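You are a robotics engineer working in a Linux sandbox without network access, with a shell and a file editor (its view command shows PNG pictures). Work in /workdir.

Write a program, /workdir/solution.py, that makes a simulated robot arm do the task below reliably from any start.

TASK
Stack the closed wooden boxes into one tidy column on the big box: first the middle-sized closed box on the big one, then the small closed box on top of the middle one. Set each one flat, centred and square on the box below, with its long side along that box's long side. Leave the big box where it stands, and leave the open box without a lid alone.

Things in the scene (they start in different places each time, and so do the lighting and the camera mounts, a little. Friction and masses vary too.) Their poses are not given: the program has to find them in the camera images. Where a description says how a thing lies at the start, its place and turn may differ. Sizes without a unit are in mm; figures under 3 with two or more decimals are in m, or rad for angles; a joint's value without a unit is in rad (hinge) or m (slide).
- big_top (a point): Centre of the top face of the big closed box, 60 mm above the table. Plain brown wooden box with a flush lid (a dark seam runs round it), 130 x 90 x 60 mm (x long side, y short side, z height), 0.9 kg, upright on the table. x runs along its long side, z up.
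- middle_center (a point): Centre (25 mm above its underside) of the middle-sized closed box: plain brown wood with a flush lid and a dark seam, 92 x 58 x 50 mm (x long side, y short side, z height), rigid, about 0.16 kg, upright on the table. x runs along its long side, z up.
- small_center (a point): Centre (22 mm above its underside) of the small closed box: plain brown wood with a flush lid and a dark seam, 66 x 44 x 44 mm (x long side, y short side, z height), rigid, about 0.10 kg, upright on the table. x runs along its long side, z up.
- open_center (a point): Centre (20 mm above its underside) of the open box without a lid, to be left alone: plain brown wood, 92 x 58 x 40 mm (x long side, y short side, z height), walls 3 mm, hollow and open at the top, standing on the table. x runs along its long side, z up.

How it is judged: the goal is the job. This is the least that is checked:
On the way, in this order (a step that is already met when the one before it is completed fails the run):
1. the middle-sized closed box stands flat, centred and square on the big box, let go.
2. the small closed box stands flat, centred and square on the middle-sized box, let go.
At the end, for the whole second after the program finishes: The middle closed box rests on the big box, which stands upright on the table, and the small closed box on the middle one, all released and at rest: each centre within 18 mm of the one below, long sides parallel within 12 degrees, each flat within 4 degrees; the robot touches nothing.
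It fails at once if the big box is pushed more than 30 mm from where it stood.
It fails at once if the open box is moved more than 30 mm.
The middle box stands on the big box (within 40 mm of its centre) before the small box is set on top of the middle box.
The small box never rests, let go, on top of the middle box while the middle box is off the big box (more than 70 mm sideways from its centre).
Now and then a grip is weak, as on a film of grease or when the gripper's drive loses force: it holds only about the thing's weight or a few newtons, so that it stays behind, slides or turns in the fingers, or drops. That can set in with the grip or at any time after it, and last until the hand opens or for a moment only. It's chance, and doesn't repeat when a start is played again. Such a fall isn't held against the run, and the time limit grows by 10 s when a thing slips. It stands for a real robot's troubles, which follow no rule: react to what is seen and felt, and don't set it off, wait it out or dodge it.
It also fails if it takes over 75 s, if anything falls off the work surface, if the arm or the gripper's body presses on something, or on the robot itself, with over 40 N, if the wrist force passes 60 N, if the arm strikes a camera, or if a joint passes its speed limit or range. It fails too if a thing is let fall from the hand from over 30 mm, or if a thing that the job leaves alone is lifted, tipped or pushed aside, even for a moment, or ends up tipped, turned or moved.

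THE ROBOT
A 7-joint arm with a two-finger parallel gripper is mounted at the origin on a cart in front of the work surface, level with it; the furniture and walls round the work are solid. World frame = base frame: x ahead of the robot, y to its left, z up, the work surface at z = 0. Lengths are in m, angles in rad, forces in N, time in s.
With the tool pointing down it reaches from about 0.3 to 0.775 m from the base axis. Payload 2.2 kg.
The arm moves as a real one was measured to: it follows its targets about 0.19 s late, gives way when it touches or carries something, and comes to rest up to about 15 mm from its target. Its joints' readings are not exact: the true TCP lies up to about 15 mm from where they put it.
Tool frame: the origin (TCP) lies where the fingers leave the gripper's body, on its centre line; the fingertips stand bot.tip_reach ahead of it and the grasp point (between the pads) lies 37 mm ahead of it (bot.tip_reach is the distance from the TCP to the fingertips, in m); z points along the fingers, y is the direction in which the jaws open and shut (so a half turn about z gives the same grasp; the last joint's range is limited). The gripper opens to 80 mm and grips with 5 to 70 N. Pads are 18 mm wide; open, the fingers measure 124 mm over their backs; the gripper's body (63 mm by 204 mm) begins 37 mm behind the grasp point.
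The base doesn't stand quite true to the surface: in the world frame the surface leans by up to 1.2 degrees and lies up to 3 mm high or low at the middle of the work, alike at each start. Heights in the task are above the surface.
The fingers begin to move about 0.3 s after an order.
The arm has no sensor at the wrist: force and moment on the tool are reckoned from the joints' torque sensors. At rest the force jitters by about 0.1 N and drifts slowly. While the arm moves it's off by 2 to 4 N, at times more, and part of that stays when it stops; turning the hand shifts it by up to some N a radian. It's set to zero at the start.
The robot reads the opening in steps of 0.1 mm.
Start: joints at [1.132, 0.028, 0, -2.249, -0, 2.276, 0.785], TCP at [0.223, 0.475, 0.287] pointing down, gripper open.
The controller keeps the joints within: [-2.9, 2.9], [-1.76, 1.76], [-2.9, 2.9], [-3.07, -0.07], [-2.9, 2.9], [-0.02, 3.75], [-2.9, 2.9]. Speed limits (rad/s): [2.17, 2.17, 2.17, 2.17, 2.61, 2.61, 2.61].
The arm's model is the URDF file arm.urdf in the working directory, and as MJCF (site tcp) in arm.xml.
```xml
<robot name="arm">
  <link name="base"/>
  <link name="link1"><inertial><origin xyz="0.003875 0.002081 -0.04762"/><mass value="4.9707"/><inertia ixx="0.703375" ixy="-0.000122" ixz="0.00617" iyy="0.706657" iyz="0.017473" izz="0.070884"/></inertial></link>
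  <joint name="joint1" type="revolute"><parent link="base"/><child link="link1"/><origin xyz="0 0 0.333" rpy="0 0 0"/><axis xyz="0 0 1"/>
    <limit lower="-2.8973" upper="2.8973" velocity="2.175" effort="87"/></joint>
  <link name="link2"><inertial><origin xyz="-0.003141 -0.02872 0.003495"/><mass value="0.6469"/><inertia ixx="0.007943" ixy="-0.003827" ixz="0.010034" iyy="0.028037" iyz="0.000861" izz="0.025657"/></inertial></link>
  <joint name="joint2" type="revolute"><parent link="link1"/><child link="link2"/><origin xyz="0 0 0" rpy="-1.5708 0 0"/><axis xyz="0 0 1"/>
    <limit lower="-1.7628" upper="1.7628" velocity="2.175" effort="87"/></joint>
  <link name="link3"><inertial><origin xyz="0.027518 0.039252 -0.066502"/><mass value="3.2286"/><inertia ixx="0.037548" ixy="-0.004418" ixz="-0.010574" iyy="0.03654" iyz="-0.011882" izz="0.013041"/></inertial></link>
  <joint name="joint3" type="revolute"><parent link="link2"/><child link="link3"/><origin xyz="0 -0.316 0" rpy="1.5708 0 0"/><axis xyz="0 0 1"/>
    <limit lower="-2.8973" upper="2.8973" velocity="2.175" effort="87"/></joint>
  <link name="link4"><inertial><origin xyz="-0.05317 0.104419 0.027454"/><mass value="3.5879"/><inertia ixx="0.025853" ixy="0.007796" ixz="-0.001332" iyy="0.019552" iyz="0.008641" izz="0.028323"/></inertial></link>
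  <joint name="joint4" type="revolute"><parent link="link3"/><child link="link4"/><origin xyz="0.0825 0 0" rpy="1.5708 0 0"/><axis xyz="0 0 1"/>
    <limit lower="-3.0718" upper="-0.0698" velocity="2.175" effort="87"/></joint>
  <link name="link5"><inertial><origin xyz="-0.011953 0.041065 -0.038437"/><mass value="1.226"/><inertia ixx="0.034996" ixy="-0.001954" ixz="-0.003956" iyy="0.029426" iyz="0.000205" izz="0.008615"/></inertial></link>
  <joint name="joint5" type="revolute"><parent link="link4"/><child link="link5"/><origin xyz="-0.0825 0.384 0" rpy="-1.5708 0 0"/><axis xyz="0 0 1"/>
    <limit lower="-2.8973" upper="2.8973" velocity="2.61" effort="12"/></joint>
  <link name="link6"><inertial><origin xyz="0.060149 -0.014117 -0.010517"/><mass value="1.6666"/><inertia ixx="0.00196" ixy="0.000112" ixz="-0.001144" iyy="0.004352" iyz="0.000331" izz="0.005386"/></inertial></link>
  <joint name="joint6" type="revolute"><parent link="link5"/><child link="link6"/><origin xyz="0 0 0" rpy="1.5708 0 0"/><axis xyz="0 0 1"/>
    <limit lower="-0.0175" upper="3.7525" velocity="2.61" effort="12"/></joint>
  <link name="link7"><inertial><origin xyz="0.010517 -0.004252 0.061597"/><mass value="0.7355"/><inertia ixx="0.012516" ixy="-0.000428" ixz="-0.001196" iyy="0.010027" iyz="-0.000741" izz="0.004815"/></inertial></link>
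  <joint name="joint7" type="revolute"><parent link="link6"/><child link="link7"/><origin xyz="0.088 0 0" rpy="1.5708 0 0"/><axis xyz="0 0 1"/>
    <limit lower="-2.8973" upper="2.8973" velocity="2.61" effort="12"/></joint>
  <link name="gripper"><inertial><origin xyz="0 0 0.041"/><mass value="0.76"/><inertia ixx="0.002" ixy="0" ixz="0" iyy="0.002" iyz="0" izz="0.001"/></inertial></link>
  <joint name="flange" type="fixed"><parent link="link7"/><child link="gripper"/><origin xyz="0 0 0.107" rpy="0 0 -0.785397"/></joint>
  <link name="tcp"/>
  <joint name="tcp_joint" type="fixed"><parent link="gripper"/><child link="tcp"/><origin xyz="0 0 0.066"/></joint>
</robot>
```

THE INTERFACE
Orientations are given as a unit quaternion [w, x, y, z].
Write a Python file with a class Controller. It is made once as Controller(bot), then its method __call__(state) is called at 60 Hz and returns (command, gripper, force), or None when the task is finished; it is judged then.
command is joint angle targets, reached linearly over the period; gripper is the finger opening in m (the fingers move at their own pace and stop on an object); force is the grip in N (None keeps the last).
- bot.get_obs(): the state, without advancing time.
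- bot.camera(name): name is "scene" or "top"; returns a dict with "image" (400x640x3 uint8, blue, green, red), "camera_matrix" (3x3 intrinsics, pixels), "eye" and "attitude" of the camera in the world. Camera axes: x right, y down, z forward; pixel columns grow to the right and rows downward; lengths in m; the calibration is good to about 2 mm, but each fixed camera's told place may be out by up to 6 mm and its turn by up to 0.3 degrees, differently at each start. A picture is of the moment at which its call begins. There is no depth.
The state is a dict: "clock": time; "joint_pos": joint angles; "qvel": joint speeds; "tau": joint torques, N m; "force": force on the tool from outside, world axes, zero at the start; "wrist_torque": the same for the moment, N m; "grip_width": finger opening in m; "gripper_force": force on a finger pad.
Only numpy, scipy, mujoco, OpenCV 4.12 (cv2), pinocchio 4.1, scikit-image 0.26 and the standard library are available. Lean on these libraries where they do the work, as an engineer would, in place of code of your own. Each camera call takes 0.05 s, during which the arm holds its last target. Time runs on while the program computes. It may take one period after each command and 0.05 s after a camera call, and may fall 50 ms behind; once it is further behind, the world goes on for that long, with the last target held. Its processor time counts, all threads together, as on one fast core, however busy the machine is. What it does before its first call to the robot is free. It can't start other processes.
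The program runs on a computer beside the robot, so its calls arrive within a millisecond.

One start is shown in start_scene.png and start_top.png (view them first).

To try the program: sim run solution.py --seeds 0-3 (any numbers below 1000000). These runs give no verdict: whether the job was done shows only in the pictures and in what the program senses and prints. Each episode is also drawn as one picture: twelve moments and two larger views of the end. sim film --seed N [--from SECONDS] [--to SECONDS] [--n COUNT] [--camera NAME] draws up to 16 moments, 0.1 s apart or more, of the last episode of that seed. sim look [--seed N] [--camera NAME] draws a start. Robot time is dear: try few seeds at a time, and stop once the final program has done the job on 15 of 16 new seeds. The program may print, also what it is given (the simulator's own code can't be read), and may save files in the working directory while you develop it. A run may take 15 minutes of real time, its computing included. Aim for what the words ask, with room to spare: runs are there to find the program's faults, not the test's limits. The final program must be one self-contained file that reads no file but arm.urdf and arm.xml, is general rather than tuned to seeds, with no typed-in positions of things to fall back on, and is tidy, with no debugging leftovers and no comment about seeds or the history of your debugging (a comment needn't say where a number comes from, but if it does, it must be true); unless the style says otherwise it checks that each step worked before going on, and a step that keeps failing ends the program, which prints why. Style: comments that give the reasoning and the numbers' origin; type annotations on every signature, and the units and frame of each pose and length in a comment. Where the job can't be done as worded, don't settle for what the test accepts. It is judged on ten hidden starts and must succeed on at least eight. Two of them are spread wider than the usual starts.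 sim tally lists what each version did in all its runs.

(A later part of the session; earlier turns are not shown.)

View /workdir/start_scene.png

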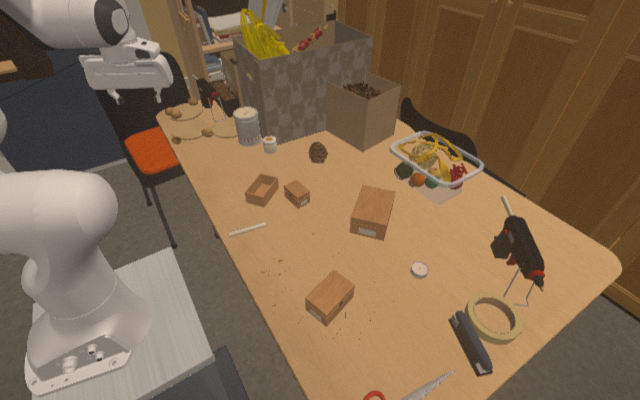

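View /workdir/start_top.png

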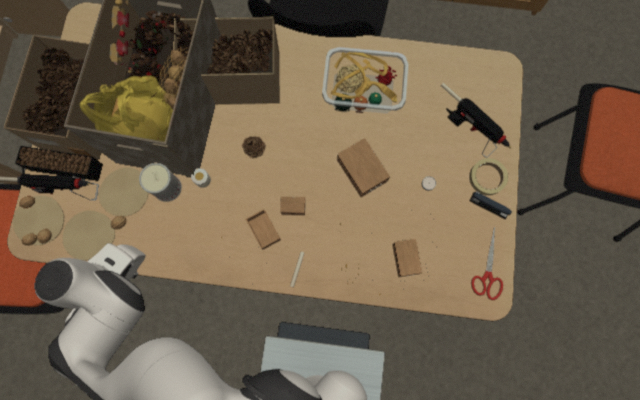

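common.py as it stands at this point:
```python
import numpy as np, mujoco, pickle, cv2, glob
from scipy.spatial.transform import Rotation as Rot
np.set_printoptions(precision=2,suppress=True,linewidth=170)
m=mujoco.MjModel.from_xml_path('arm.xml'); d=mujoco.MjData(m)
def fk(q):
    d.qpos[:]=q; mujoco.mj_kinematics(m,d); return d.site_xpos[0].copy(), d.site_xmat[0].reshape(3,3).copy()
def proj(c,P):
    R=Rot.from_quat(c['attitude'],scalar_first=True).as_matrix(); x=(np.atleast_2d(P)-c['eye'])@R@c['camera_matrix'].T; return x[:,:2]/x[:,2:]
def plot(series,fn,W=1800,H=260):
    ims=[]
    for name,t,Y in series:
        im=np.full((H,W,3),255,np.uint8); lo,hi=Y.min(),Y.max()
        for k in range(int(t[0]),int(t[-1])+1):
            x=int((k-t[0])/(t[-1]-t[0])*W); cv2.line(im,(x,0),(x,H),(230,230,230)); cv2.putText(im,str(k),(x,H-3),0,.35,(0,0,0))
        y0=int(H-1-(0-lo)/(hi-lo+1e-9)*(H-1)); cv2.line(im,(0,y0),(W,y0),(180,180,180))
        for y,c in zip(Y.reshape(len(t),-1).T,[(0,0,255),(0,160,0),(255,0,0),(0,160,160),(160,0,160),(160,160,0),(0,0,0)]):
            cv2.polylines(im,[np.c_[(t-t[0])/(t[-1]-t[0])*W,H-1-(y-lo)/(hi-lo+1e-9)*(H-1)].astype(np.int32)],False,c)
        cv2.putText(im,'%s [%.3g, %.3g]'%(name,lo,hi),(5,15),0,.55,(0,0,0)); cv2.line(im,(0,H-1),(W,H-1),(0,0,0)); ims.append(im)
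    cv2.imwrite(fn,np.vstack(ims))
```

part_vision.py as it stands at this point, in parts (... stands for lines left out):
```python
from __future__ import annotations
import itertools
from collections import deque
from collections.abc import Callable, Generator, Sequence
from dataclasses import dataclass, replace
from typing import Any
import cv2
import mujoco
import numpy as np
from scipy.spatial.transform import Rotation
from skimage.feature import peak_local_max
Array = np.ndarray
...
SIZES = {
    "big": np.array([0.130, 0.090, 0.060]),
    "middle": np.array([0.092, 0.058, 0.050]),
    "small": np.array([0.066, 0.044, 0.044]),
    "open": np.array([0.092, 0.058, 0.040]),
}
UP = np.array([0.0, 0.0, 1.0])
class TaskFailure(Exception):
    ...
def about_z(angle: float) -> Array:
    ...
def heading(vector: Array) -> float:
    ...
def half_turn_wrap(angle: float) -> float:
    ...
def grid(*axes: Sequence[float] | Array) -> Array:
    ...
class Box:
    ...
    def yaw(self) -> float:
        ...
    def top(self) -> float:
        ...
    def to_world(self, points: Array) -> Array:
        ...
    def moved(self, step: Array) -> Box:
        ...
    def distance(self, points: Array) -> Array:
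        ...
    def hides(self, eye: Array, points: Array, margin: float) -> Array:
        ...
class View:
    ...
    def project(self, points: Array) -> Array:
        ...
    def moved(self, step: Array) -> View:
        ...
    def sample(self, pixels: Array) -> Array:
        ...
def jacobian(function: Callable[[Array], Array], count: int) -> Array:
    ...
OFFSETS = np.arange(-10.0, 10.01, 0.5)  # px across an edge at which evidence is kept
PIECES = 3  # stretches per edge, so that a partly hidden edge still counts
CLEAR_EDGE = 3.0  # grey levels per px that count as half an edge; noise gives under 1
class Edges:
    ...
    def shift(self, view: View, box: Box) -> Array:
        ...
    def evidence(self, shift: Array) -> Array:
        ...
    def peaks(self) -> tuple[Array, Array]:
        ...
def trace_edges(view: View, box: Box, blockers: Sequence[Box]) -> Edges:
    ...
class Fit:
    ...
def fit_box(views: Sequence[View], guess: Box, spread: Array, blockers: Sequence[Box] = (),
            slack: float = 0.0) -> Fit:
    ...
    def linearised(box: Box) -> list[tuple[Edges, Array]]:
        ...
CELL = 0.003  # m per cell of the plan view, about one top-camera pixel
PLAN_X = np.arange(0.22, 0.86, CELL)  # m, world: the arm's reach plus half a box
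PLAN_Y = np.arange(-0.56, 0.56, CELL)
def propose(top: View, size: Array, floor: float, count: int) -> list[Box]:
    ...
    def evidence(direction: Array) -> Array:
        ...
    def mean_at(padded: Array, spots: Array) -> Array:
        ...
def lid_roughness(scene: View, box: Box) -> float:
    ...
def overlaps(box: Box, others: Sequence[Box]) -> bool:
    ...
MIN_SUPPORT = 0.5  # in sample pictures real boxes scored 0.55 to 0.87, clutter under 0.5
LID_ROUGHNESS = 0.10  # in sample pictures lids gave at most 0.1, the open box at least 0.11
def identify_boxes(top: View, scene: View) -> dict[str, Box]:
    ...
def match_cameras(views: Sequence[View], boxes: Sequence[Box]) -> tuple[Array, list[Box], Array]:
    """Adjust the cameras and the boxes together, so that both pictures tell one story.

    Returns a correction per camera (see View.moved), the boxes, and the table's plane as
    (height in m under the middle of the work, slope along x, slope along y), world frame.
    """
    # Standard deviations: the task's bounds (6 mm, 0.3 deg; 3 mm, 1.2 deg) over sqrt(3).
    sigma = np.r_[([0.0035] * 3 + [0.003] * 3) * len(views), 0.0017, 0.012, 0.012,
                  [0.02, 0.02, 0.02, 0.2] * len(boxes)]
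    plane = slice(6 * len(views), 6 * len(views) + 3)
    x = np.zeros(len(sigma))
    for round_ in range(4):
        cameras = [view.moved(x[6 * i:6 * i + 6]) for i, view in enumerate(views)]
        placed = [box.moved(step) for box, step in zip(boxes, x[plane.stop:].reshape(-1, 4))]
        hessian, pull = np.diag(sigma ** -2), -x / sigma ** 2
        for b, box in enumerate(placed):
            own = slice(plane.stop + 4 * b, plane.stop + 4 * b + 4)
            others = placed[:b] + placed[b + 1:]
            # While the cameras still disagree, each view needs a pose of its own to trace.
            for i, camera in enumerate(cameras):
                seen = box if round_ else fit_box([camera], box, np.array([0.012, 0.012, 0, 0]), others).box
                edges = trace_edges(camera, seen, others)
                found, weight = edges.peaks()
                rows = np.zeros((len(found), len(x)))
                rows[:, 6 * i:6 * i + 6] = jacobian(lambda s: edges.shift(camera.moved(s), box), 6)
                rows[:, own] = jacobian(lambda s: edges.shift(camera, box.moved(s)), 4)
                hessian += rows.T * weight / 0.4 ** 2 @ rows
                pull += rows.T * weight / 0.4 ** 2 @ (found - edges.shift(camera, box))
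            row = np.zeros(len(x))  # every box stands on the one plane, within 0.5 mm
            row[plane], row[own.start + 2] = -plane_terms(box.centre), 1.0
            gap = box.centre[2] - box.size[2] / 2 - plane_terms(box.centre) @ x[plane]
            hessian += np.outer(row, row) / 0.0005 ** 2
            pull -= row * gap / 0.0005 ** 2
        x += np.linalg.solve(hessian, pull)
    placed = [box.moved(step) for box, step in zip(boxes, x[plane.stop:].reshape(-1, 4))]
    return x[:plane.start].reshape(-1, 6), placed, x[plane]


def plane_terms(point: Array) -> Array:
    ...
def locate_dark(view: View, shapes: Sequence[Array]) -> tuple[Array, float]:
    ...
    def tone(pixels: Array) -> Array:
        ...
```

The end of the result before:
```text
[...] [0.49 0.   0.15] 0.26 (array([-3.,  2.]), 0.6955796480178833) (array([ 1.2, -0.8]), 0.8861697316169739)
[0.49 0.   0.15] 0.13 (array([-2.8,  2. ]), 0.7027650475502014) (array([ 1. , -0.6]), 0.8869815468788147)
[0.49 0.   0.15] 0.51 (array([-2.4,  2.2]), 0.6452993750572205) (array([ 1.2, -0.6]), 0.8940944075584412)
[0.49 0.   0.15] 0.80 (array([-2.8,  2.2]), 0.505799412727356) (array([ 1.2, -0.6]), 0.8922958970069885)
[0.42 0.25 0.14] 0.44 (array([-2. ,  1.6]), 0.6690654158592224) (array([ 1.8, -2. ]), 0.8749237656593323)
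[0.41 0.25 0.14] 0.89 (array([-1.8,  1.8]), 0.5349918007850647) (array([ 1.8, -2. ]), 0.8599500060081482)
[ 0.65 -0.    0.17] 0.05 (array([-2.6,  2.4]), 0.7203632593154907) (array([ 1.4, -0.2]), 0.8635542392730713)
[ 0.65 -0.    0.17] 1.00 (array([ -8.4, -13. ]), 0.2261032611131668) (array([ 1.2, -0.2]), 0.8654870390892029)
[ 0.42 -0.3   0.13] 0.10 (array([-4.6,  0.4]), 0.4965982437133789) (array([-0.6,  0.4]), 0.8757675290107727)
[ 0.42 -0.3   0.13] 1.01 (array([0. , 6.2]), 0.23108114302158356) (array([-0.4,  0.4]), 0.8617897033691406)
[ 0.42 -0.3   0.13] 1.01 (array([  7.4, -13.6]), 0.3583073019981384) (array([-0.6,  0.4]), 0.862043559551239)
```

```bash
cd /workdir; sed -i 's/len(views), 0.0017, 0.012/len(views), 0.003, 0.012/' part_vision.py; cat > part_arm.py <<'E'


# ------------------------------------------------------------------ the arm and its hand
# The "hand frame" is the tool frame moved forward to the grasp point between the pads.

PERIOD = 1 / 60  # s
GRASP_AHEAD = 0.037  # m from the TCP to the grasp point
FULL_OPENING = 0.080  # m
GRIP_FORCE = 40.0  # N, some 25 times the middle box's weight
DOWN = np.diag([1.0, -1.0, -1.0])  # hand axes -> world when pointing down at yaw 0
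SPEED_LIMITS = np.array([2.17] * 4 + [2.61] * 3)  # rad/s

# The dark round cap on top of the wrist: m, frame of link 6 (whose y points up, away from
# the hand). Measured in pictures from both cameras.
CAP_CENTRE = np.array([0.088, 0.074, 0.0])
CAP_RADIUS = 0.031

# Response of the arm, fitted to a logged free motion: joint springs (N m/rad) plus a
# spring at the hand (N/m, N m/rad), against dry friction (N m; joints 3 and 5 guessed).
JOINT_SPRINGS = np.diag([40.0, 30.0, 50.0, 25.0, 35.0, 25.0, 10.0])
HAND_SPRINGS = np.diag([400.0] * 3 + [15.0] * 3)
FRICTION = np.array([0.85, 0.72, 0.7, 0.5, 0.7, 0.9, 0.26])
LAG_TICKS = 12  # the task's 0.19 s


def hand_parts(point: Array, rot: Array, opening: float) -> list[Box]:
    """Body and fingers as cuboids, for the hand frame at `point` (m), `rot` (world)."""
    parts = [((0.063, 0.204, 0.090), (0.0, 0.0, -0.082))]
    for side in (-1, 1):  # a finger is 22 mm thick at its root and some 15 mm at its tip
        parts.append(((0.021, 0.022, 0.028), (0.0, side * (opening / 2 + 0.011), -0.023)))
        parts.append(((0.018, 0.015, 0.018), (0.0, side * (opening / 2 + 0.0075), 0.0)))
    return [Box(np.array(size), point + rot @ at, rot) for size, at in parts]


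class Arm:
    """Kinematics, corrected by what the cameras see of the hand, and the outer servo loop."""

    def __init__(self) -> None:
        self.model = mujoco.MjModel.from_xml_path("arm.xml")
        self.data = mujoco.MjData(self.model)
        # Errors of the seven joint readings (rad) and of the cameras' common origin (m,
        # world). 5 mrad a joint spreads the TCP over about the task's 15 mm.
        self.error = np.zeros(10)
        self.covariance = np.diag([0.005 ** 2] * 7 + [0.004 ** 2] * 3)
        self.recent: deque[Array] = deque(maxlen=LAG_TICKS + 1)
        self.trim = np.zeros(7)  # rad

    def pose(self, joints: Array, change: Array | float = 0.0) -> tuple[Array, Array]:
        """Hand frame (m, rotation; world) at the given readings, with `error` + `change`."""
        error = self.error + change
        self.data.qpos[:] = joints + error[:7]
        mujoco.mj_kinematics(self.model, self.data)
        rot = self.data.site("tcp").xmat.reshape(3, 3).copy()
        return self.data.site("tcp").xpos + GRASP_AHEAD * rot[:, 2] + error[7:], rot

    def motion_matrix(self, point: Array) -> Array:
        """6x7 Jacobian of a point (m, world) on the hand, at the last pose computed."""
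        matrix = np.zeros((6, 7))
        mujoco.mj_comPos(self.model, self.data)
        mujoco.mj_jac(self.model, self.data, matrix[:3], matrix[3:], point - self.error[7:],
                      self.model.body("gripper").id)
        return matrix

    def solve(self, joints: Array, point: Array, rot: Array) -> Array:
        """Readings near `joints` that put the hand frame at `point` (m), `rot` (world)."""
        joints = joints.copy()
        moving = [0, 1, 3, 4, 5, 6]  # joint 3 stays put, which keeps the elbow up
        for _ in range(2):
            at, facing = self.pose(joints)
            miss = np.r_[point - at, Rotation.from_matrix(rot @ facing.T).as_rotvec()]
            matrix = self.motion_matrix(at)[:, moving]
            joints[moving] += np.linalg.solve(matrix.T @ matrix + 1e-5 * np.eye(6), matrix.T @ miss)
        return np.clip(joints, self.model.jnt_range[:, 0] + 0.08, self.model.jnt_range[:, 1] - 0.08)

    def command(self, wanted: Array, measured: Array) -> Array:
        """Joint targets that make the readings follow `wanted` in spite of friction.

        Three quarters of the friction are fed forward: all of it could make the arm hunt.
        A weak proportional term and a small, slow trim take up the rest.
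        """
        speed = (wanted - self.recent[-1]) / PERIOD if self.recent else np.zeros(7)
        self.recent.append(wanted)
        miss = self.recent[0] - measured
        self.trim = np.clip(self.trim + 2.0 * PERIOD * np.clip(miss, -0.004, 0.004), -0.01, 0.01)
        point, rot = self.pose(measured)
        matrix = self.motion_matrix(point - 0.103 * rot[:, 2])  # the spring acts at the flange
        torque = 0.75 * FRICTION * np.tanh((miss + 0.15 * speed) / 0.003)
        push = np.linalg.solve(JOINT_SPRINGS + matrix.T @ HAND_SPRINGS @ matrix, torque)
        return wanted + push + 0.3 * np.clip(miss, -0.03, 0.03) + self.trim

    def cap(self, joints: Array, change: Array) -> list[Array]:
        """Rim of the wrist's cap (m, world)."""
        self.pose(joints, change)
        link = self.data.body("link6")
        angle = np.linspace(0, 2 * np.pi, 20, endpoint=False)
        rim = CAP_CENTRE + CAP_RADIUS * np.c_[np.cos(angle), 0 * angle, np.sin(angle)]
        return [link.xpos + rim @ link.xmat.reshape(3, 3).T + (self.error + change)[7:]]

    def pads(self, joints: Array, opening: float, change: Array) -> list[Array]:
        """Corners (m, world) of the two dark finger pads, 18 mm square and 8 mm thick."""
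        point, rot = self.pose(joints, change)
        faces = np.array([opening / 2, opening / 2 + 0.008])
        return [point + grid([-0.009, 0.009], side * faces, [-0.009, 0.009]) @ rot.T for side in (-1, 1)]

    def learn(self, view: View, marker: Callable[[Array], list[Array]], min_evidence: float,
              noise: float) -> bool:
        """Kalman update of `error` from a dark marker, seen to `noise` px; False if unseen."""
        shift, evidence = locate_dark(view, marker(np.zeros(10)))
        rows = jacobian(lambda c: view.project(np.vstack(marker(c))).mean(0), 10)
        spread = rows @ self.covariance @ rows.T + noise ** 2 * np.eye(2)
        if evidence < min_evidence or shift @ np.linalg.solve(spread, shift) > 5 ** 2:
            return False
        gain = self.covariance @ rows.T @ np.linalg.inv(spread)
        self.error += gain @ shift
        self.covariance -= gain @ rows @ self.covariance
        # The errors need not be the same all over the table: never stop learning.
        self.covariance[7:, 7:] += 0.0005 ** 2 * np.eye(3)
        return True


# ------------------------------------------------------------------ choosing a grasp


@dataclass(frozen=True)
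class Grasp:
    """A top-down grasp."""

    point: Array  # grasp point, m, world
    yaw: float  # heading of the hand's x axis, rad, world; the jaws close across it
    width: float  # of the box between the pads, m
    opening: float  # of the fingers on the way down, m
    clearance: float  # between the hand and the nearest other box, m


def choose_grasp(box: Box, others: Sequence[Box]) -> Grasp:
    """The grasp that best combines room round the box with room from its neighbours."""
    lattice = grid(*[np.linspace(-0.5, 0.5, n) for n in (5, 13, 3)])
    best, best_cost = None, np.inf
    for across in (1, 0):  # the box's own axis along which the jaws close
        width = float(box.size[across])
        yaw = box.yaw + (0.0 if across else np.pi / 2)
        # Depth is that of the grasp point under the lid; 19 mm leaves 18 mm to the body.
        for play, depth, offset in itertools.product((0.018, 0.011, 0.007, 0.005), (0.019, 0.012),
                                                     (0.0, -0.012, 0.012, -0.022, 0.022)):
            opening = min(width + 2 * play, FULL_OPENING)
            if opening < width + 0.009 or abs(offset) > box.size[1 - across] / 2 - 0.015:
                continue
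            point = np.r_[box.centre[:2], box.top - depth] + offset * about_z(yaw)[:, 0]
            skin = np.vstack([part.to_world(lattice * part.size)
                              for part in hand_parts(point, about_z(yaw) @ DOWN, opening)])
            clearance = min(float(other.distance(skin).min()) for other in others)
            # Gaps under 12 mm count, the more the tighter; then a deep, centred grip.
            tight = np.maximum(0.012 - np.array([clearance, (opening - width) / 2]), 0)
            cost = (tight ** 2).sum() / 0.003 + 0.3 * abs(offset) - 0.3 * depth + 0.02 * width
            if cost < best_cost:
                best, best_cost = Grasp(point, yaw, width, opening, clearance), cost
    if best is None or best.clearance < 0:
        raise TaskFailure("no room for the fingers beside the box")
    return best


def resting_on(base: Box, size: Array) -> Box:
    """A box of `size` (m) centred and square on `base`."""
    return Box(size, np.r_[base.centre[:2], base.top + size[2] / 2], base.rot)


def misfit(box: Box, base: Box) -> tuple[float, float]:
    """How far `box` is from centred (m) and from square (rad) over `base`."""
    return (float(np.linalg.norm((box.centre - base.centre)[:2])),
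            abs(half_turn_wrap(box.yaw - base.yaw)))


# ------------------------------------------------------------------ the job

Steps = Generator[None, None, Any]  # a routine that yields once per control period
Leg = tuple[Array, float]  # grasp point (m) and hand yaw (rad) to move to, world

TIME_LIMIT = 75.0  # s
TRANSFER_TIME = 17.0  # s that one pick, place and check may take
TRIES = 4  # per box
NEAT = (0.005, np.radians(3))  # m, rad: a box further out is set again if time allows
GOOD = (0.012, np.radians(8))  # m, rad: two thirds of what the task tolerates
CARRY_GAP = 0.025  # m between a carried box and the highest other box


class Setback(Exception):
    """One try went wrong in a way that a fresh look and another try can mend."""


class Controller:
    """Runs the job as one generator, advanced once per control period."""

    def __init__(self, bot: Any) -> None:
        cv2.setNumThreads(1)
        self.bot = bot
        self.arm = Arm()
        self.state: dict[str, Any] = {}
        self.wanted = np.zeros(7)  # joint readings to follow, rad
        self.opening = FULL_OPENING  # m
        self.held_width: float | None = None  # m, while a box is in the hand
        self.lift_forces: deque[float] = deque(maxlen=15)  # upward force on the hand, N
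        self.corrections = {"top": np.zeros(6), "scene": np.zeros(6)}  # see View.moved
        self.table = np.zeros(3)  # see match_cameras
        self.boxes: dict[str, Box] = {}
        self.lookout = np.zeros(3)  # m, world: from here the arm hides no box
        self.job = self.run()

    def __call__(self, state: dict[str, Any]) -> tuple[Array, float, float] | None:
        self.state = state
        self.lift_forces.append(state["force"][2])
        try:
            next(self.job)
        except StopIteration:
            return None
        return self.arm.command(self.wanted, state["joint_pos"]), self.opening, GRIP_FORCE

    def say(self, text: str) -> None:
        print(f"{self.state['clock']:5.1f} s  {text}")

    # ---- the plan

    def run(self) -> Steps:
        self.wanted = self.state["joint_pos"].copy()
        self.lookout = self.hand()[0]
        try:
            self.first_survey()
            yield
            yield from self.stack("middle", "big")
            yield from self.stack("small", "middle")
            if not self.seated("middle", "big", GOOD):
                raise TaskFailure("the middle box has shifted under the small one")
            self.say("done: the column stands")
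        except TaskFailure as failure:
            self.say(f"giving up: {failure}")

    def stack(self, name: str, base: str) -> Steps:
        """Set one box on another, looking after each try, until it sits well."""
        for tries in range(1, TRIES + 1):
            try:
                yield from self.transfer(name, base)
            except Setback as setback:
                self.say(f"{name} box: {setback}")
            yield from self.withdraw()
            self.survey(name, base)
            yield
            offset, turn = misfit(self.boxes[name], self.boxes[base])
            self.say(f"{name} box is {offset * 1e3:.1f} mm and {np.degrees(turn):.1f} deg off the {base} box")
            # Polishing may not use up the time of the work still to do.
            spare = TIME_LIMIT - self.state["clock"] - TRANSFER_TIME * (3 if name == "middle" else 1)
            if self.seated(name, base, NEAT if spare > 0 and tries < TRIES else GOOD):
                return
        raise TaskFailure(f"the {name} box is not well seated after {TRIES} tries")

    def seated(self, name: str, base: str, tolerance: tuple[float, float]) -> bool:
        """Whether a box was last seen on `base` within `tolerance` (m, rad)."""
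        box, below = self.boxes[name], self.boxes[base]
        offset, turn = misfit(box, below)
        gap = box.centre[2] - resting_on(below, box.size).centre[2]
        return abs(gap) < 0.006 and offset < tolerance[0] and turn < tolerance[1]

    def transfer(self, name: str, base: str) -> Steps:
        """One try at picking a box up and setting it on `base`."""
        box, others = self.boxes[name], self.others(name)
        grasp = choose_grasp(box, others)
        yield from self.pick(box, grasp)

        # Closing centred and squared the box across the jaws; along them it stayed put.
        point, rot = self.hand()
        inside = (box.centre - point) @ rot * [1, 0, 1]
        skew = heading(rot[:, 0]) - half_turn_wrap(grasp.yaw - box.yaw)
        held = Box(box.size, inside, rot.T @ about_z(skew))  # in the hand frame

        goal = resting_on(self.boxes[base], box.size)
        target, yaw = self.hand_for(held, goal)
        height = max(other.top for other in others) + CARRY_GAP + target[2] - self.boxes[base].top
        yield from self.move((np.r_[point[:2], height], self.yaw()), (np.r_[target[:2], height], yaw))
        yield from self.settle()
        self.calibrate(with_pads=False)
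        yield from self.place(held, goal, others)

    def pick(self, box: Box, grasp: Grasp) -> Steps:
        """Find the hand in the pictures above the box, go down and grip."""
        highest = max(other.top for other in self.boxes.values())
        hover = np.r_[grasp.point[:2], max(box.top + 0.045, highest + 0.03)]
        # The pads show best with the jaws across the line of sight; 20 degrees off will do.
        sight = heading(hover - self.eye)
        show = sight + np.clip(half_turn_wrap(grasp.yaw - sight), -0.35, 0.35)
        final = self.reachable_yaw(grasp.yaw, hover, self.yaw(), margin=1.3)
        show = final + half_turn_wrap(show - final)
        self.opening = FULL_OPENING
        yield from self.move((hover, show))
        yield from self.settle()
        if not self.calibrate(with_pads=True):
            self.say("the hand's markers are not both in sight; feeling the way")
        self.opening = grasp.opening
        yield from self.move((hover, final))
        yield from self.settle()

        if (yield from self.lower(grasp.point, final, 0.09, 8.0)):
            raise Setback("the hand met something on the way down")
        yield from self.settle()
        yield from self.work_fingers(0.0)
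        width = self.state["grip_width"]
        if abs(width - grasp.width) > 0.004:
            raise Setback(f"the fingers closed to {width * 1e3:.0f} mm, not {grasp.width * 1e3:.0f} mm")
        self.held_width = width

    def place(self, held: Box, goal: Box, others: Sequence[Box]) -> Steps:
        """Set the held box (hand frame) down at `goal` (world); it is let go by `withdraw`."""
        target, yaw = self.hand_for(held, goal)
        yield from self.move((target + 0.012 * UP, yaw))
        for corrections_left in (2, 1, 0):
            yield from self.settle()
            if not (yield from self.lower(target - 0.015 * UP, yaw, 0.025, 4.0)):
                raise Setback("felt no support under it")
            yield from self.wait(0.3)

            # Resting on the box below, its height is known, so one oblique view places it.
            point, rot = self.hand()
            believed = Box(held.size, np.r_[(point + rot @ held.centre)[:2], goal.centre[2]],
                           about_z(heading(rot @ held.rot[:, 0])))
            blockers = [*others, *hand_parts(point, rot, self.state["grip_width"])]
            fit = fit_box([self.look("scene", 2)], believed, np.array([0.01, 0.01, 0.0, 0.06]), blockers)
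            offset, turn = misfit(fit.box, goal)
            self.say(f"touch dz {1e3*(point[2]-target[2]):.1f} fit {1e3*(fit.box.centre-goal.centre).round(4)} believed {1e3*(believed.centre-goal.centre).round(4)} {np.degrees(turn):.1f} sup {fit.support:.2f} n {fit.stretches}")
            trusted = fit.support > MIN_SUPPORT and fit.stretches >= 6
            if not (trusted and corrections_left) or (offset < 0.003 and turn < np.radians(2)):
                return
            held = Box(held.size, (fit.box.centre - point) @ rot, rot.T @ fit.box.rot)
            target, yaw = self.hand_for(held, goal)
            yield from self.move((point + 0.007 * UP, self.yaw()), (target + 0.007 * UP, yaw))

    def withdraw(self) -> Steps:
        """Open, rise clear of everything and go where the cameras see the whole table."""
        self.held_width = None
        yield from self.work_fingers(min(self.state["grip_width"] + 0.024, FULL_OPENING))
        point, yaw = self.arm.pose(self.wanted)[0], self.yaw()
        up = np.r_[point[:2], max(point[2] + 0.06, self.lookout[2] - 0.05)]
        yield from self.move((up, yaw), (self.lookout, yaw + heading(self.lookout) - heading(up)))

    # ---- looking

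    def look(self, camera: str, frames: int) -> View:
        """A view from the named camera, with `frames` pictures averaged against noise."""
        shots = [self.bot.camera(camera) for _ in range(frames)]
        image = np.mean([shot["image"] for shot in shots], axis=0, dtype=np.float32)
        rot = Rotation.from_quat(shots[0]["attitude"], scalar_first=True).as_matrix()
        view = View(cv2.GaussianBlur(image, (0, 0), 0.6), shots[0]["camera_matrix"], shots[0]["eye"], rot)
        return view.moved(self.corrections[camera])

    def first_survey(self) -> None:
        """Find the boxes, and use them to match the cameras to each other."""
        views = [self.look("top", 2), self.look("scene", 2)]
        found = identify_boxes(*views)
        corrections, boxes, self.table = match_cameras(views, list(found.values()))
        self.corrections = dict(zip(("top", "scene"), corrections))
        self.boxes = dict(zip(found, boxes))
        self.eye = views[1].eye
        for name, box in self.boxes.items():
            self.say(f"{name} box at x {box.centre[0]:.3f} m, y {box.centre[1]:.3f} m, "
                     f"yaw {np.degrees(box.yaw):.0f} deg")

    def survey(self, name: str, base: str) -> None:
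        """Find the box just handled, wherever it is, and look again at the column under it."""
        views = [self.look("top", 2), self.look("scene", 2)]
        size, others = SIZES[name], self.others(name)
        near = np.array([0.012, 0.012, 0.003, 0.15])

        def judge(guess: Box) -> Fit:
            fit = fit_box(views, guess, near, others)
            fit = fit_box(views, fit.box, near / 3, others)
            return replace(fit, support=fit.support - 2 * lid_roughness(views[1], fit.box))

        best = judge(resting_on(self.boxes[base], size))
        if best.support < MIN_SUPPORT:
            floor = plane_terms(self.boxes[base].centre) @ self.table
            guesses = [self.boxes[name], *propose(views[0], size, floor, 8)]
            fits = [judge(guess) for guess in guesses if not overlaps(guess, others)]
            best = max([best, *fits], key=lambda fit: fit.support)
        self.say(f"survey {best.support:.2f} {best.box.centre.round(3)}")
        if best.support < MIN_SUPPORT:
            raise TaskFailure(f"the {name} box is not to be seen standing upright")
        self.boxes[name] = best.box
        for below in {base, "big"}:
            self.boxes[below] = fit_box(views, self.boxes[below], near * [1, 1, 0, 1], self.others(below)).box

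    def calibrate(self, with_pads: bool) -> bool:
        """Correct the arm's model from the cap seen from above and the pads from the side."""
        joints, opening = self.state["joint_pos"], self.state["grip_width"]
        before = self.hand()[0]
        seen = self.arm.learn(self.look("top", 1), lambda c: self.arm.cap(joints, c), 0.6, 0.8)
        if with_pads:
            seen &= self.arm.learn(self.look("scene", 1), lambda c: self.arm.pads(joints, opening, c), 0.42, 0.4)
        self.say(f"calib {seen} {((self.hand()[0]-before)*1e3).round(1)} {(self.arm.error*1e3).round(1)}")
        return seen

    def others(self, name: str) -> list[Box]:
        return [box for key, box in self.boxes.items() if key != name]

    # ---- moving

    def hand(self) -> tuple[Array, Array]:
        """Where the hand frame is now (m, rotation; world)."""
        return self.arm.pose(self.state["joint_pos"])

    def yaw(self) -> float:
        """The hand's wanted yaw (rad, world), counted on through whole turns like joint 7."""
        rough = self.wanted[0] - self.wanted[6] + np.pi / 4
        return rough + half_turn_wrap(heading(self.arm.pose(self.wanted)[1][:, 0]) - rough)

    def reachable_yaw(self, yaw: float, point: Array, near: float, margin: float) -> float:
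        """`yaw` or a half turn from it: nearest to `near` with joint 7 `margin` off its stops."""
        middle = heading(point) + np.pi / 4  # joint 7 reads zero at this yaw
        options = middle + half_turn_wrap(yaw - middle) + np.pi * np.array([-1, 0, 1])
        return float(min(options[np.abs(options - middle) < 2.9 - margin], key=lambda a: abs(a - near)))

    def hand_for(self, held: Box, goal: Box) -> Leg:
        """Where the hand must be for the held box (hand frame) to be at `goal` (world)."""
        yaw = self.reachable_yaw(goal.yaw - heading(DOWN @ held.rot[:, 0]), goal.centre, self.yaw(), margin=0.3)
        return goal.centre - about_z(yaw) @ DOWN @ held.centre, yaw

    def tick(self) -> Steps:
        """Let one period pass, and notice a box that has left the fingers."""
        yield
        if self.held_width is not None and self.state["grip_width"] < self.held_width - 0.008:
            self.held_width = None
            raise Setback("it slipped out of the fingers")

    def wait(self, seconds: float) -> Steps:
        for _ in range(round(seconds / PERIOD)):
            yield from self.tick()

    def follow(self, point: Array, yaw: float, rot: Array | None = None) -> Steps:
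        """Aim the hand frame at `point` (m) and `yaw` (rad), pointing down, for one period."""
        joints = self.arm.solve(self.wanted, point, about_z(yaw) @ DOWN)
        step = joints - self.wanted
        self.wanted = self.wanted + step / max(1.0, np.max(np.abs(step) / (0.8 * SPEED_LIMITS * PERIOD)))
        yield from self.tick()

    def move(self, *legs: Leg) -> Steps:
        """Minimum-jerk lines through the legs; each starts as the last is about to end."""
        start = np.r_[self.arm.pose(self.wanted)[0], self.yaw()]
        ends = np.array([start] + [np.r_[point, yaw] for point, yaw in legs])
        spans = np.diff(ends, axis=0)
        length = np.linalg.norm(spans[:, :3], axis=1)
        twist = np.abs(spans[:, 3] - np.diff([heading(end) for end in ends]))
        # A minimum-jerk move peaks at 1.875 d/T and 5.77 d/T^2: keep to 0.55 m/s,
        # 1.2 m/s^2 and 1.8 rad/s in joint 7.
        times = np.max([1.875 * length / 0.55, np.sqrt(5.77 * length / 1.2), 1.875 * twist / 1.8], 0).clip(0.3)
        begins = np.r_[0, np.cumsum(0.8 * times[:-1])]
        for t in np.arange(PERIOD, (begins + times).max() + PERIOD, PERIOD):
            u = np.clip((t - begins) / times, 0, 1)
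            at = start + (u ** 3 * (10 - 15 * u + 6 * u * u)) @ spans
            yield from self.follow(at[:3], at[3])

    def settle(self) -> Steps:
        """Wait, for a second at most, until the hand rests within 1.5 mm of where it should."""
        for _ in range(60):
            yield from self.tick()
            miss = np.linalg.norm(self.hand()[0] - self.arm.pose(self.wanted)[0])
            if miss < 0.0015 and np.abs(self.state["qvel"]).max() < 0.02:
                return

    def lower(self, end: Array, yaw: float, speed: float, limit: float) -> Steps:
        """Go straight to `end` (m, world) at up to `speed` (m/s); True if stopped by contact.

        Contact is `limit` N more upward force than at the start. The force reading wanders
        while the arm moves, so the hand must also have fallen behind, or the force doubled.
        """
        start = self.arm.pose(self.wanted)[0]
        zero = np.mean(self.lift_forces)
        length = np.linalg.norm(end - start)
        done, pace, overtime = 0.0, 0.0, 0
        while overtime < LAG_TICKS:
            pace = min(speed, pace + 0.4 * PERIOD, np.sqrt(2 * 0.25 * (length - done)))
            done = min(done + pace * PERIOD, length)
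            overtime += done == length
            yield from self.follow(start + (end - start) * done / length, yaw)
            push = np.mean(list(self.lift_forces)[-3:]) - zero
            height = self.hand()[0][2]
            behind = height - self.arm.pose(self.arm.recent[0])[0][2]
            if push > 2 * limit or (push > limit and behind > 0.002):
                # Stay in light contact: aim 1 mm under the height reached.
                yield from self.follow(np.r_[self.arm.pose(self.wanted)[0][:2], height - 0.001], yaw)
                return True
        return False

    def work_fingers(self, opening: float) -> Steps:
        """Order an opening (m) and wait until the fingers have got there or stopped."""
        self.opening = opening
        yield from self.wait(0.35)  # they start 0.3 s after the order
        widths: deque[float] = deque(maxlen=9)
        for _ in range(90):
            yield from self.tick()
            widths.append(self.state["grip_width"])
            if len(widths) == widths.maxlen and np.ptp(widths) < 0.0003:
                return
E
cat > part_dev.py <<'E'


import pickle as _pk
_Base = Controller
class _Bot:
    def __init__(s, bot, owner): s.b, s.o, s.tip_reach, s.last = bot, owner, bot.tip_reach, None
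    def camera(s, n):
        c = s.b.camera(n); s.o.shots.append((s.o.state, n, c)); return c
class Controller(_Base):
    def __init__(s, bot):
        s.shots, s.log = [], []
        super().__init__(_Bot(bot, s))
    def __call__(s, st):
        r = super().__call__(st)
        s.log.append((st, s.wanted.copy(), s.opening, s.held_width, s.arm.error.copy()))
        if r is None or (st['clock'] > 73.5 and not hasattr(s, 'saved')):
            s.saved = 1
            tag = '%06d' % (abs(s.shots[0][2]['eye'][0]) * 1e6); print('TAG', tag)
            _pk.dump((s.log, s.shots, s.corrections, {k: (b.size, b.centre, b.rot) for k, b in s.boxes.items()}, s.table), open('data/r_%s.pkl' % tag, 'wb'))
        return r
E
cat > go.sh <<'E'
cat part_vision.py part_arm.py > solution.py; cat solution.py part_dev.py > dev.py
sim run dev.py --seeds $1 > last.log; cat last.log >> all.log
python3 - <<'P'
import re,os
t=open('last.log').read()
for blk in re.split(r'(?m)^(?=seed \d+:)',t):
    a=re.match(r'seed (\d+):',blk); b=re.search(r'TAG (\d+)',blk)
    if a and b and os.path.exists(f'data/r_{b[1]}.pkl'): os.rename(f'data/r_{b[1]}.pkl',f'data/run{int(a[1]):03d}.pkl')
P
cat last.log
E
bash go.sh 0-1
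```

```text
seed 0: ran (48.63 s, 1.07 s of it while the program computed)
  peaks (forces smoothed over 0.04 s; joint_speed as a share of its limit): {'wrist_N': 6.31, 'joint_speed': 0.66}
  printed:
      0.0 s  big box at x 0.690 m, y -0.005 m, yaw 49 deg
      0.0 s  middle box at x 0.495 m, y -0.158 m, yaw 48 deg
      0.0 s  open box at x 0.484 m, y 0.008 m, yaw 153 deg
      0.0 s  small box at x 0.444 m, y 0.367 m, yaw 162 deg
      4.6 s  calib True [-5.7  1.2 -4.3] [-0.3  4.5 -0.1 -5.   0.3 -4.5 -0.  -1.2 -0.   0.1]
      8.0 s  middle box: it slipped out of the fingers
     12.1 s  survey 0.76 [ 0.498 -0.159  0.024]
     12.4 s  middle box is 245.9 mm and 2.3 deg off the big box
     15.5 s  calib True [-0.2 -0.3 -0.7] [-0.4  5.5 -0.2 -5.7  0.3 -5.8 -0.  -0.6 -0.5  0.3]
     20.5 s  calib True [ 0.4 -0.8  0.3] [-1.9  5.2 -0.9 -6.8  0.5 -6.5 -0.   0.4  0.2  1. ]
     23.1 s  touch dz 1.4 fit [ 1.3  3.8 -0. ] believed [0.2 0.1 0. ] 0.2 sup 0.87 n 13
     25.6 s  touch dz 0.1 fit [-1.3  0.9 -0. ] believed [-1.3  0.7  0. ] 0.1 sup 0.87 n 13
     29.4 s  survey 0.72 [ 0.688 -0.004  0.085]
     29.6 s  middle box is 1.8 mm and 0.5 deg off the big box
     31.8 s  calib True [0.2 0.7 1.4] [-2.8  5.7 -1.5 -5.4  2.8 -8.  -0.  -0.2  1.3  2.2]
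     39.3 s  calib True [ 0.1 -0.1  0.1] [-2.8  5.7 -1.4 -5.5  2.8 -8.2 -0.   0.1  1.1  2.5]
     40.9 s  touch dz 4.4 fit [4.2 5.  0. ] believed [ 0.8 -0.2  0. ] 0.1 sup 0.84 n 12
     43.5 s  touch dz 0.0 fit [-1.8  0.5  0. ] believed [-1.3 -0.   0. ] 0.6 sup 0.80 n 12
     47.1 s  survey 0.75 [ 0.685 -0.005  0.132]
     47.3 s  small box is 2.7 mm and 0.8 deg off the middle box
     47.3 s  done: the column stands
    TAG 250244
seed 1: ran (38.58 s, 1.12 s of it while the program computed)
  peaks (forces smoothed over 0.04 s; joint_speed as a share of its limit): {'wrist_N': 7.39, 'joint_speed': 0.67}
  printed:
      0.0 s  big box at x 0.691 m, y 0.096 m, yaw 143 deg
      0.0 s  middle box at x 0.435 m, y 0.336 m, yaw 153 deg
      0.0 s  open box at x 0.457 m, y -0.248 m, yaw 161 deg
      0.0 s  small box at x 0.463 m, y 0.123 m, yaw 47 deg
      3.5 s  calib True [-5.8 -1.  -4.7] [ 0.7  4.3  2.4 -4.5  2.1 -3.9 -0.  -1.4  0.1 -0.4]
      9.8 s  calib True [0.1 0.  0.1] [ 0.8  4.3  2.6 -4.6  2.1 -4.1 -0.  -1.1 -0.1 -0.3]
     12.1 s  touch dz 3.8 fit [2.2 5.7 0. ] believed [0.2 0.4 0. ] 1.4 sup 0.69 n 17
     14.8 s  touch dz -0.2 fit [-0.7 -1.1  0. ] believed [-0.8 -0.9  0. ] 1.3 sup 0.83 n 15
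     18.4 s  survey 0.74 [0.69  0.094 0.083]
     18.6 s  middle box is 2.3 mm and 1.7 deg off the big box
     21.4 s  calib True [-1.5 -0.1  0. ] [ 0.1  5.3  1.9 -6.4  2.8 -6.5 -0.  -1.3  0.9  1.1]
     28.6 s  calib True [0. 0. 0.] [ 0.1  5.3  1.9 -6.4  2.8 -6.5 -0.  -1.3  0.9  1.1]
     31.0 s  touch dz 1.3 fit [2.4 8.6 0. ] believed [0.8 0.1 0. ] 1.4 sup 0.85 n 9
     33.6 s  touch dz 0.1 fit [0.2 0.7 0. ] believed [-1.4 -0.9  0. ] 1.0 sup 0.81 n 9
     37.1 s  survey 0.69 [0.687 0.093 0.129]
     37.3 s  small box is 2.2 mm and 0.2 deg off the middle box
     37.3 s  done: the column stands
    TAG 250047
seed 0 drawn, picture: /workdir/pics/film_25_0.png
seed 1 drawn, picture: /workdir/pics/film_25_1.png
2 run
```

View /workdir/pics/film_25_0.png

```bash
cd /workdir; cat > pl.py <<'E'
from common import *
import sys
log=pickle.load(open('data/run%03d.pkl'%int(sys.argv[1]),'rb'))[0]
if len(sys.argv)>2: log=[l for l in log if float(sys.argv[2])<l[0]['clock']<float(sys.argv[3])]
t=np.array([l[0]['clock'] for l in log]); Q=np.array([l[0]['joint_pos'] for l in log]); C=np.array([l[1] for l in log])
Cd=np.array([np.interp(t-0.2,t,C[:,j]) for j in range(7)]).T
P=np.array([fk(q)[0] for q in Q]); Pd=np.array([fk(q)[0] for q in Cd]); F=np.array([l[0]['force'] for l in log])
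plot([('z',t,P[:,2]),('perr',t,np.clip((P-Pd)*1e3,-6,6)),('Fz',t,F[:,2]),('Fxy',t,F[:,:2]),('w',t,np.array([[l[0]['grip_width']*1e3,l[0]['gripper_force']] for l in log]))],'pics/p.png')
E
python3 pl.py 0
```

View /workdir/pics/p.png

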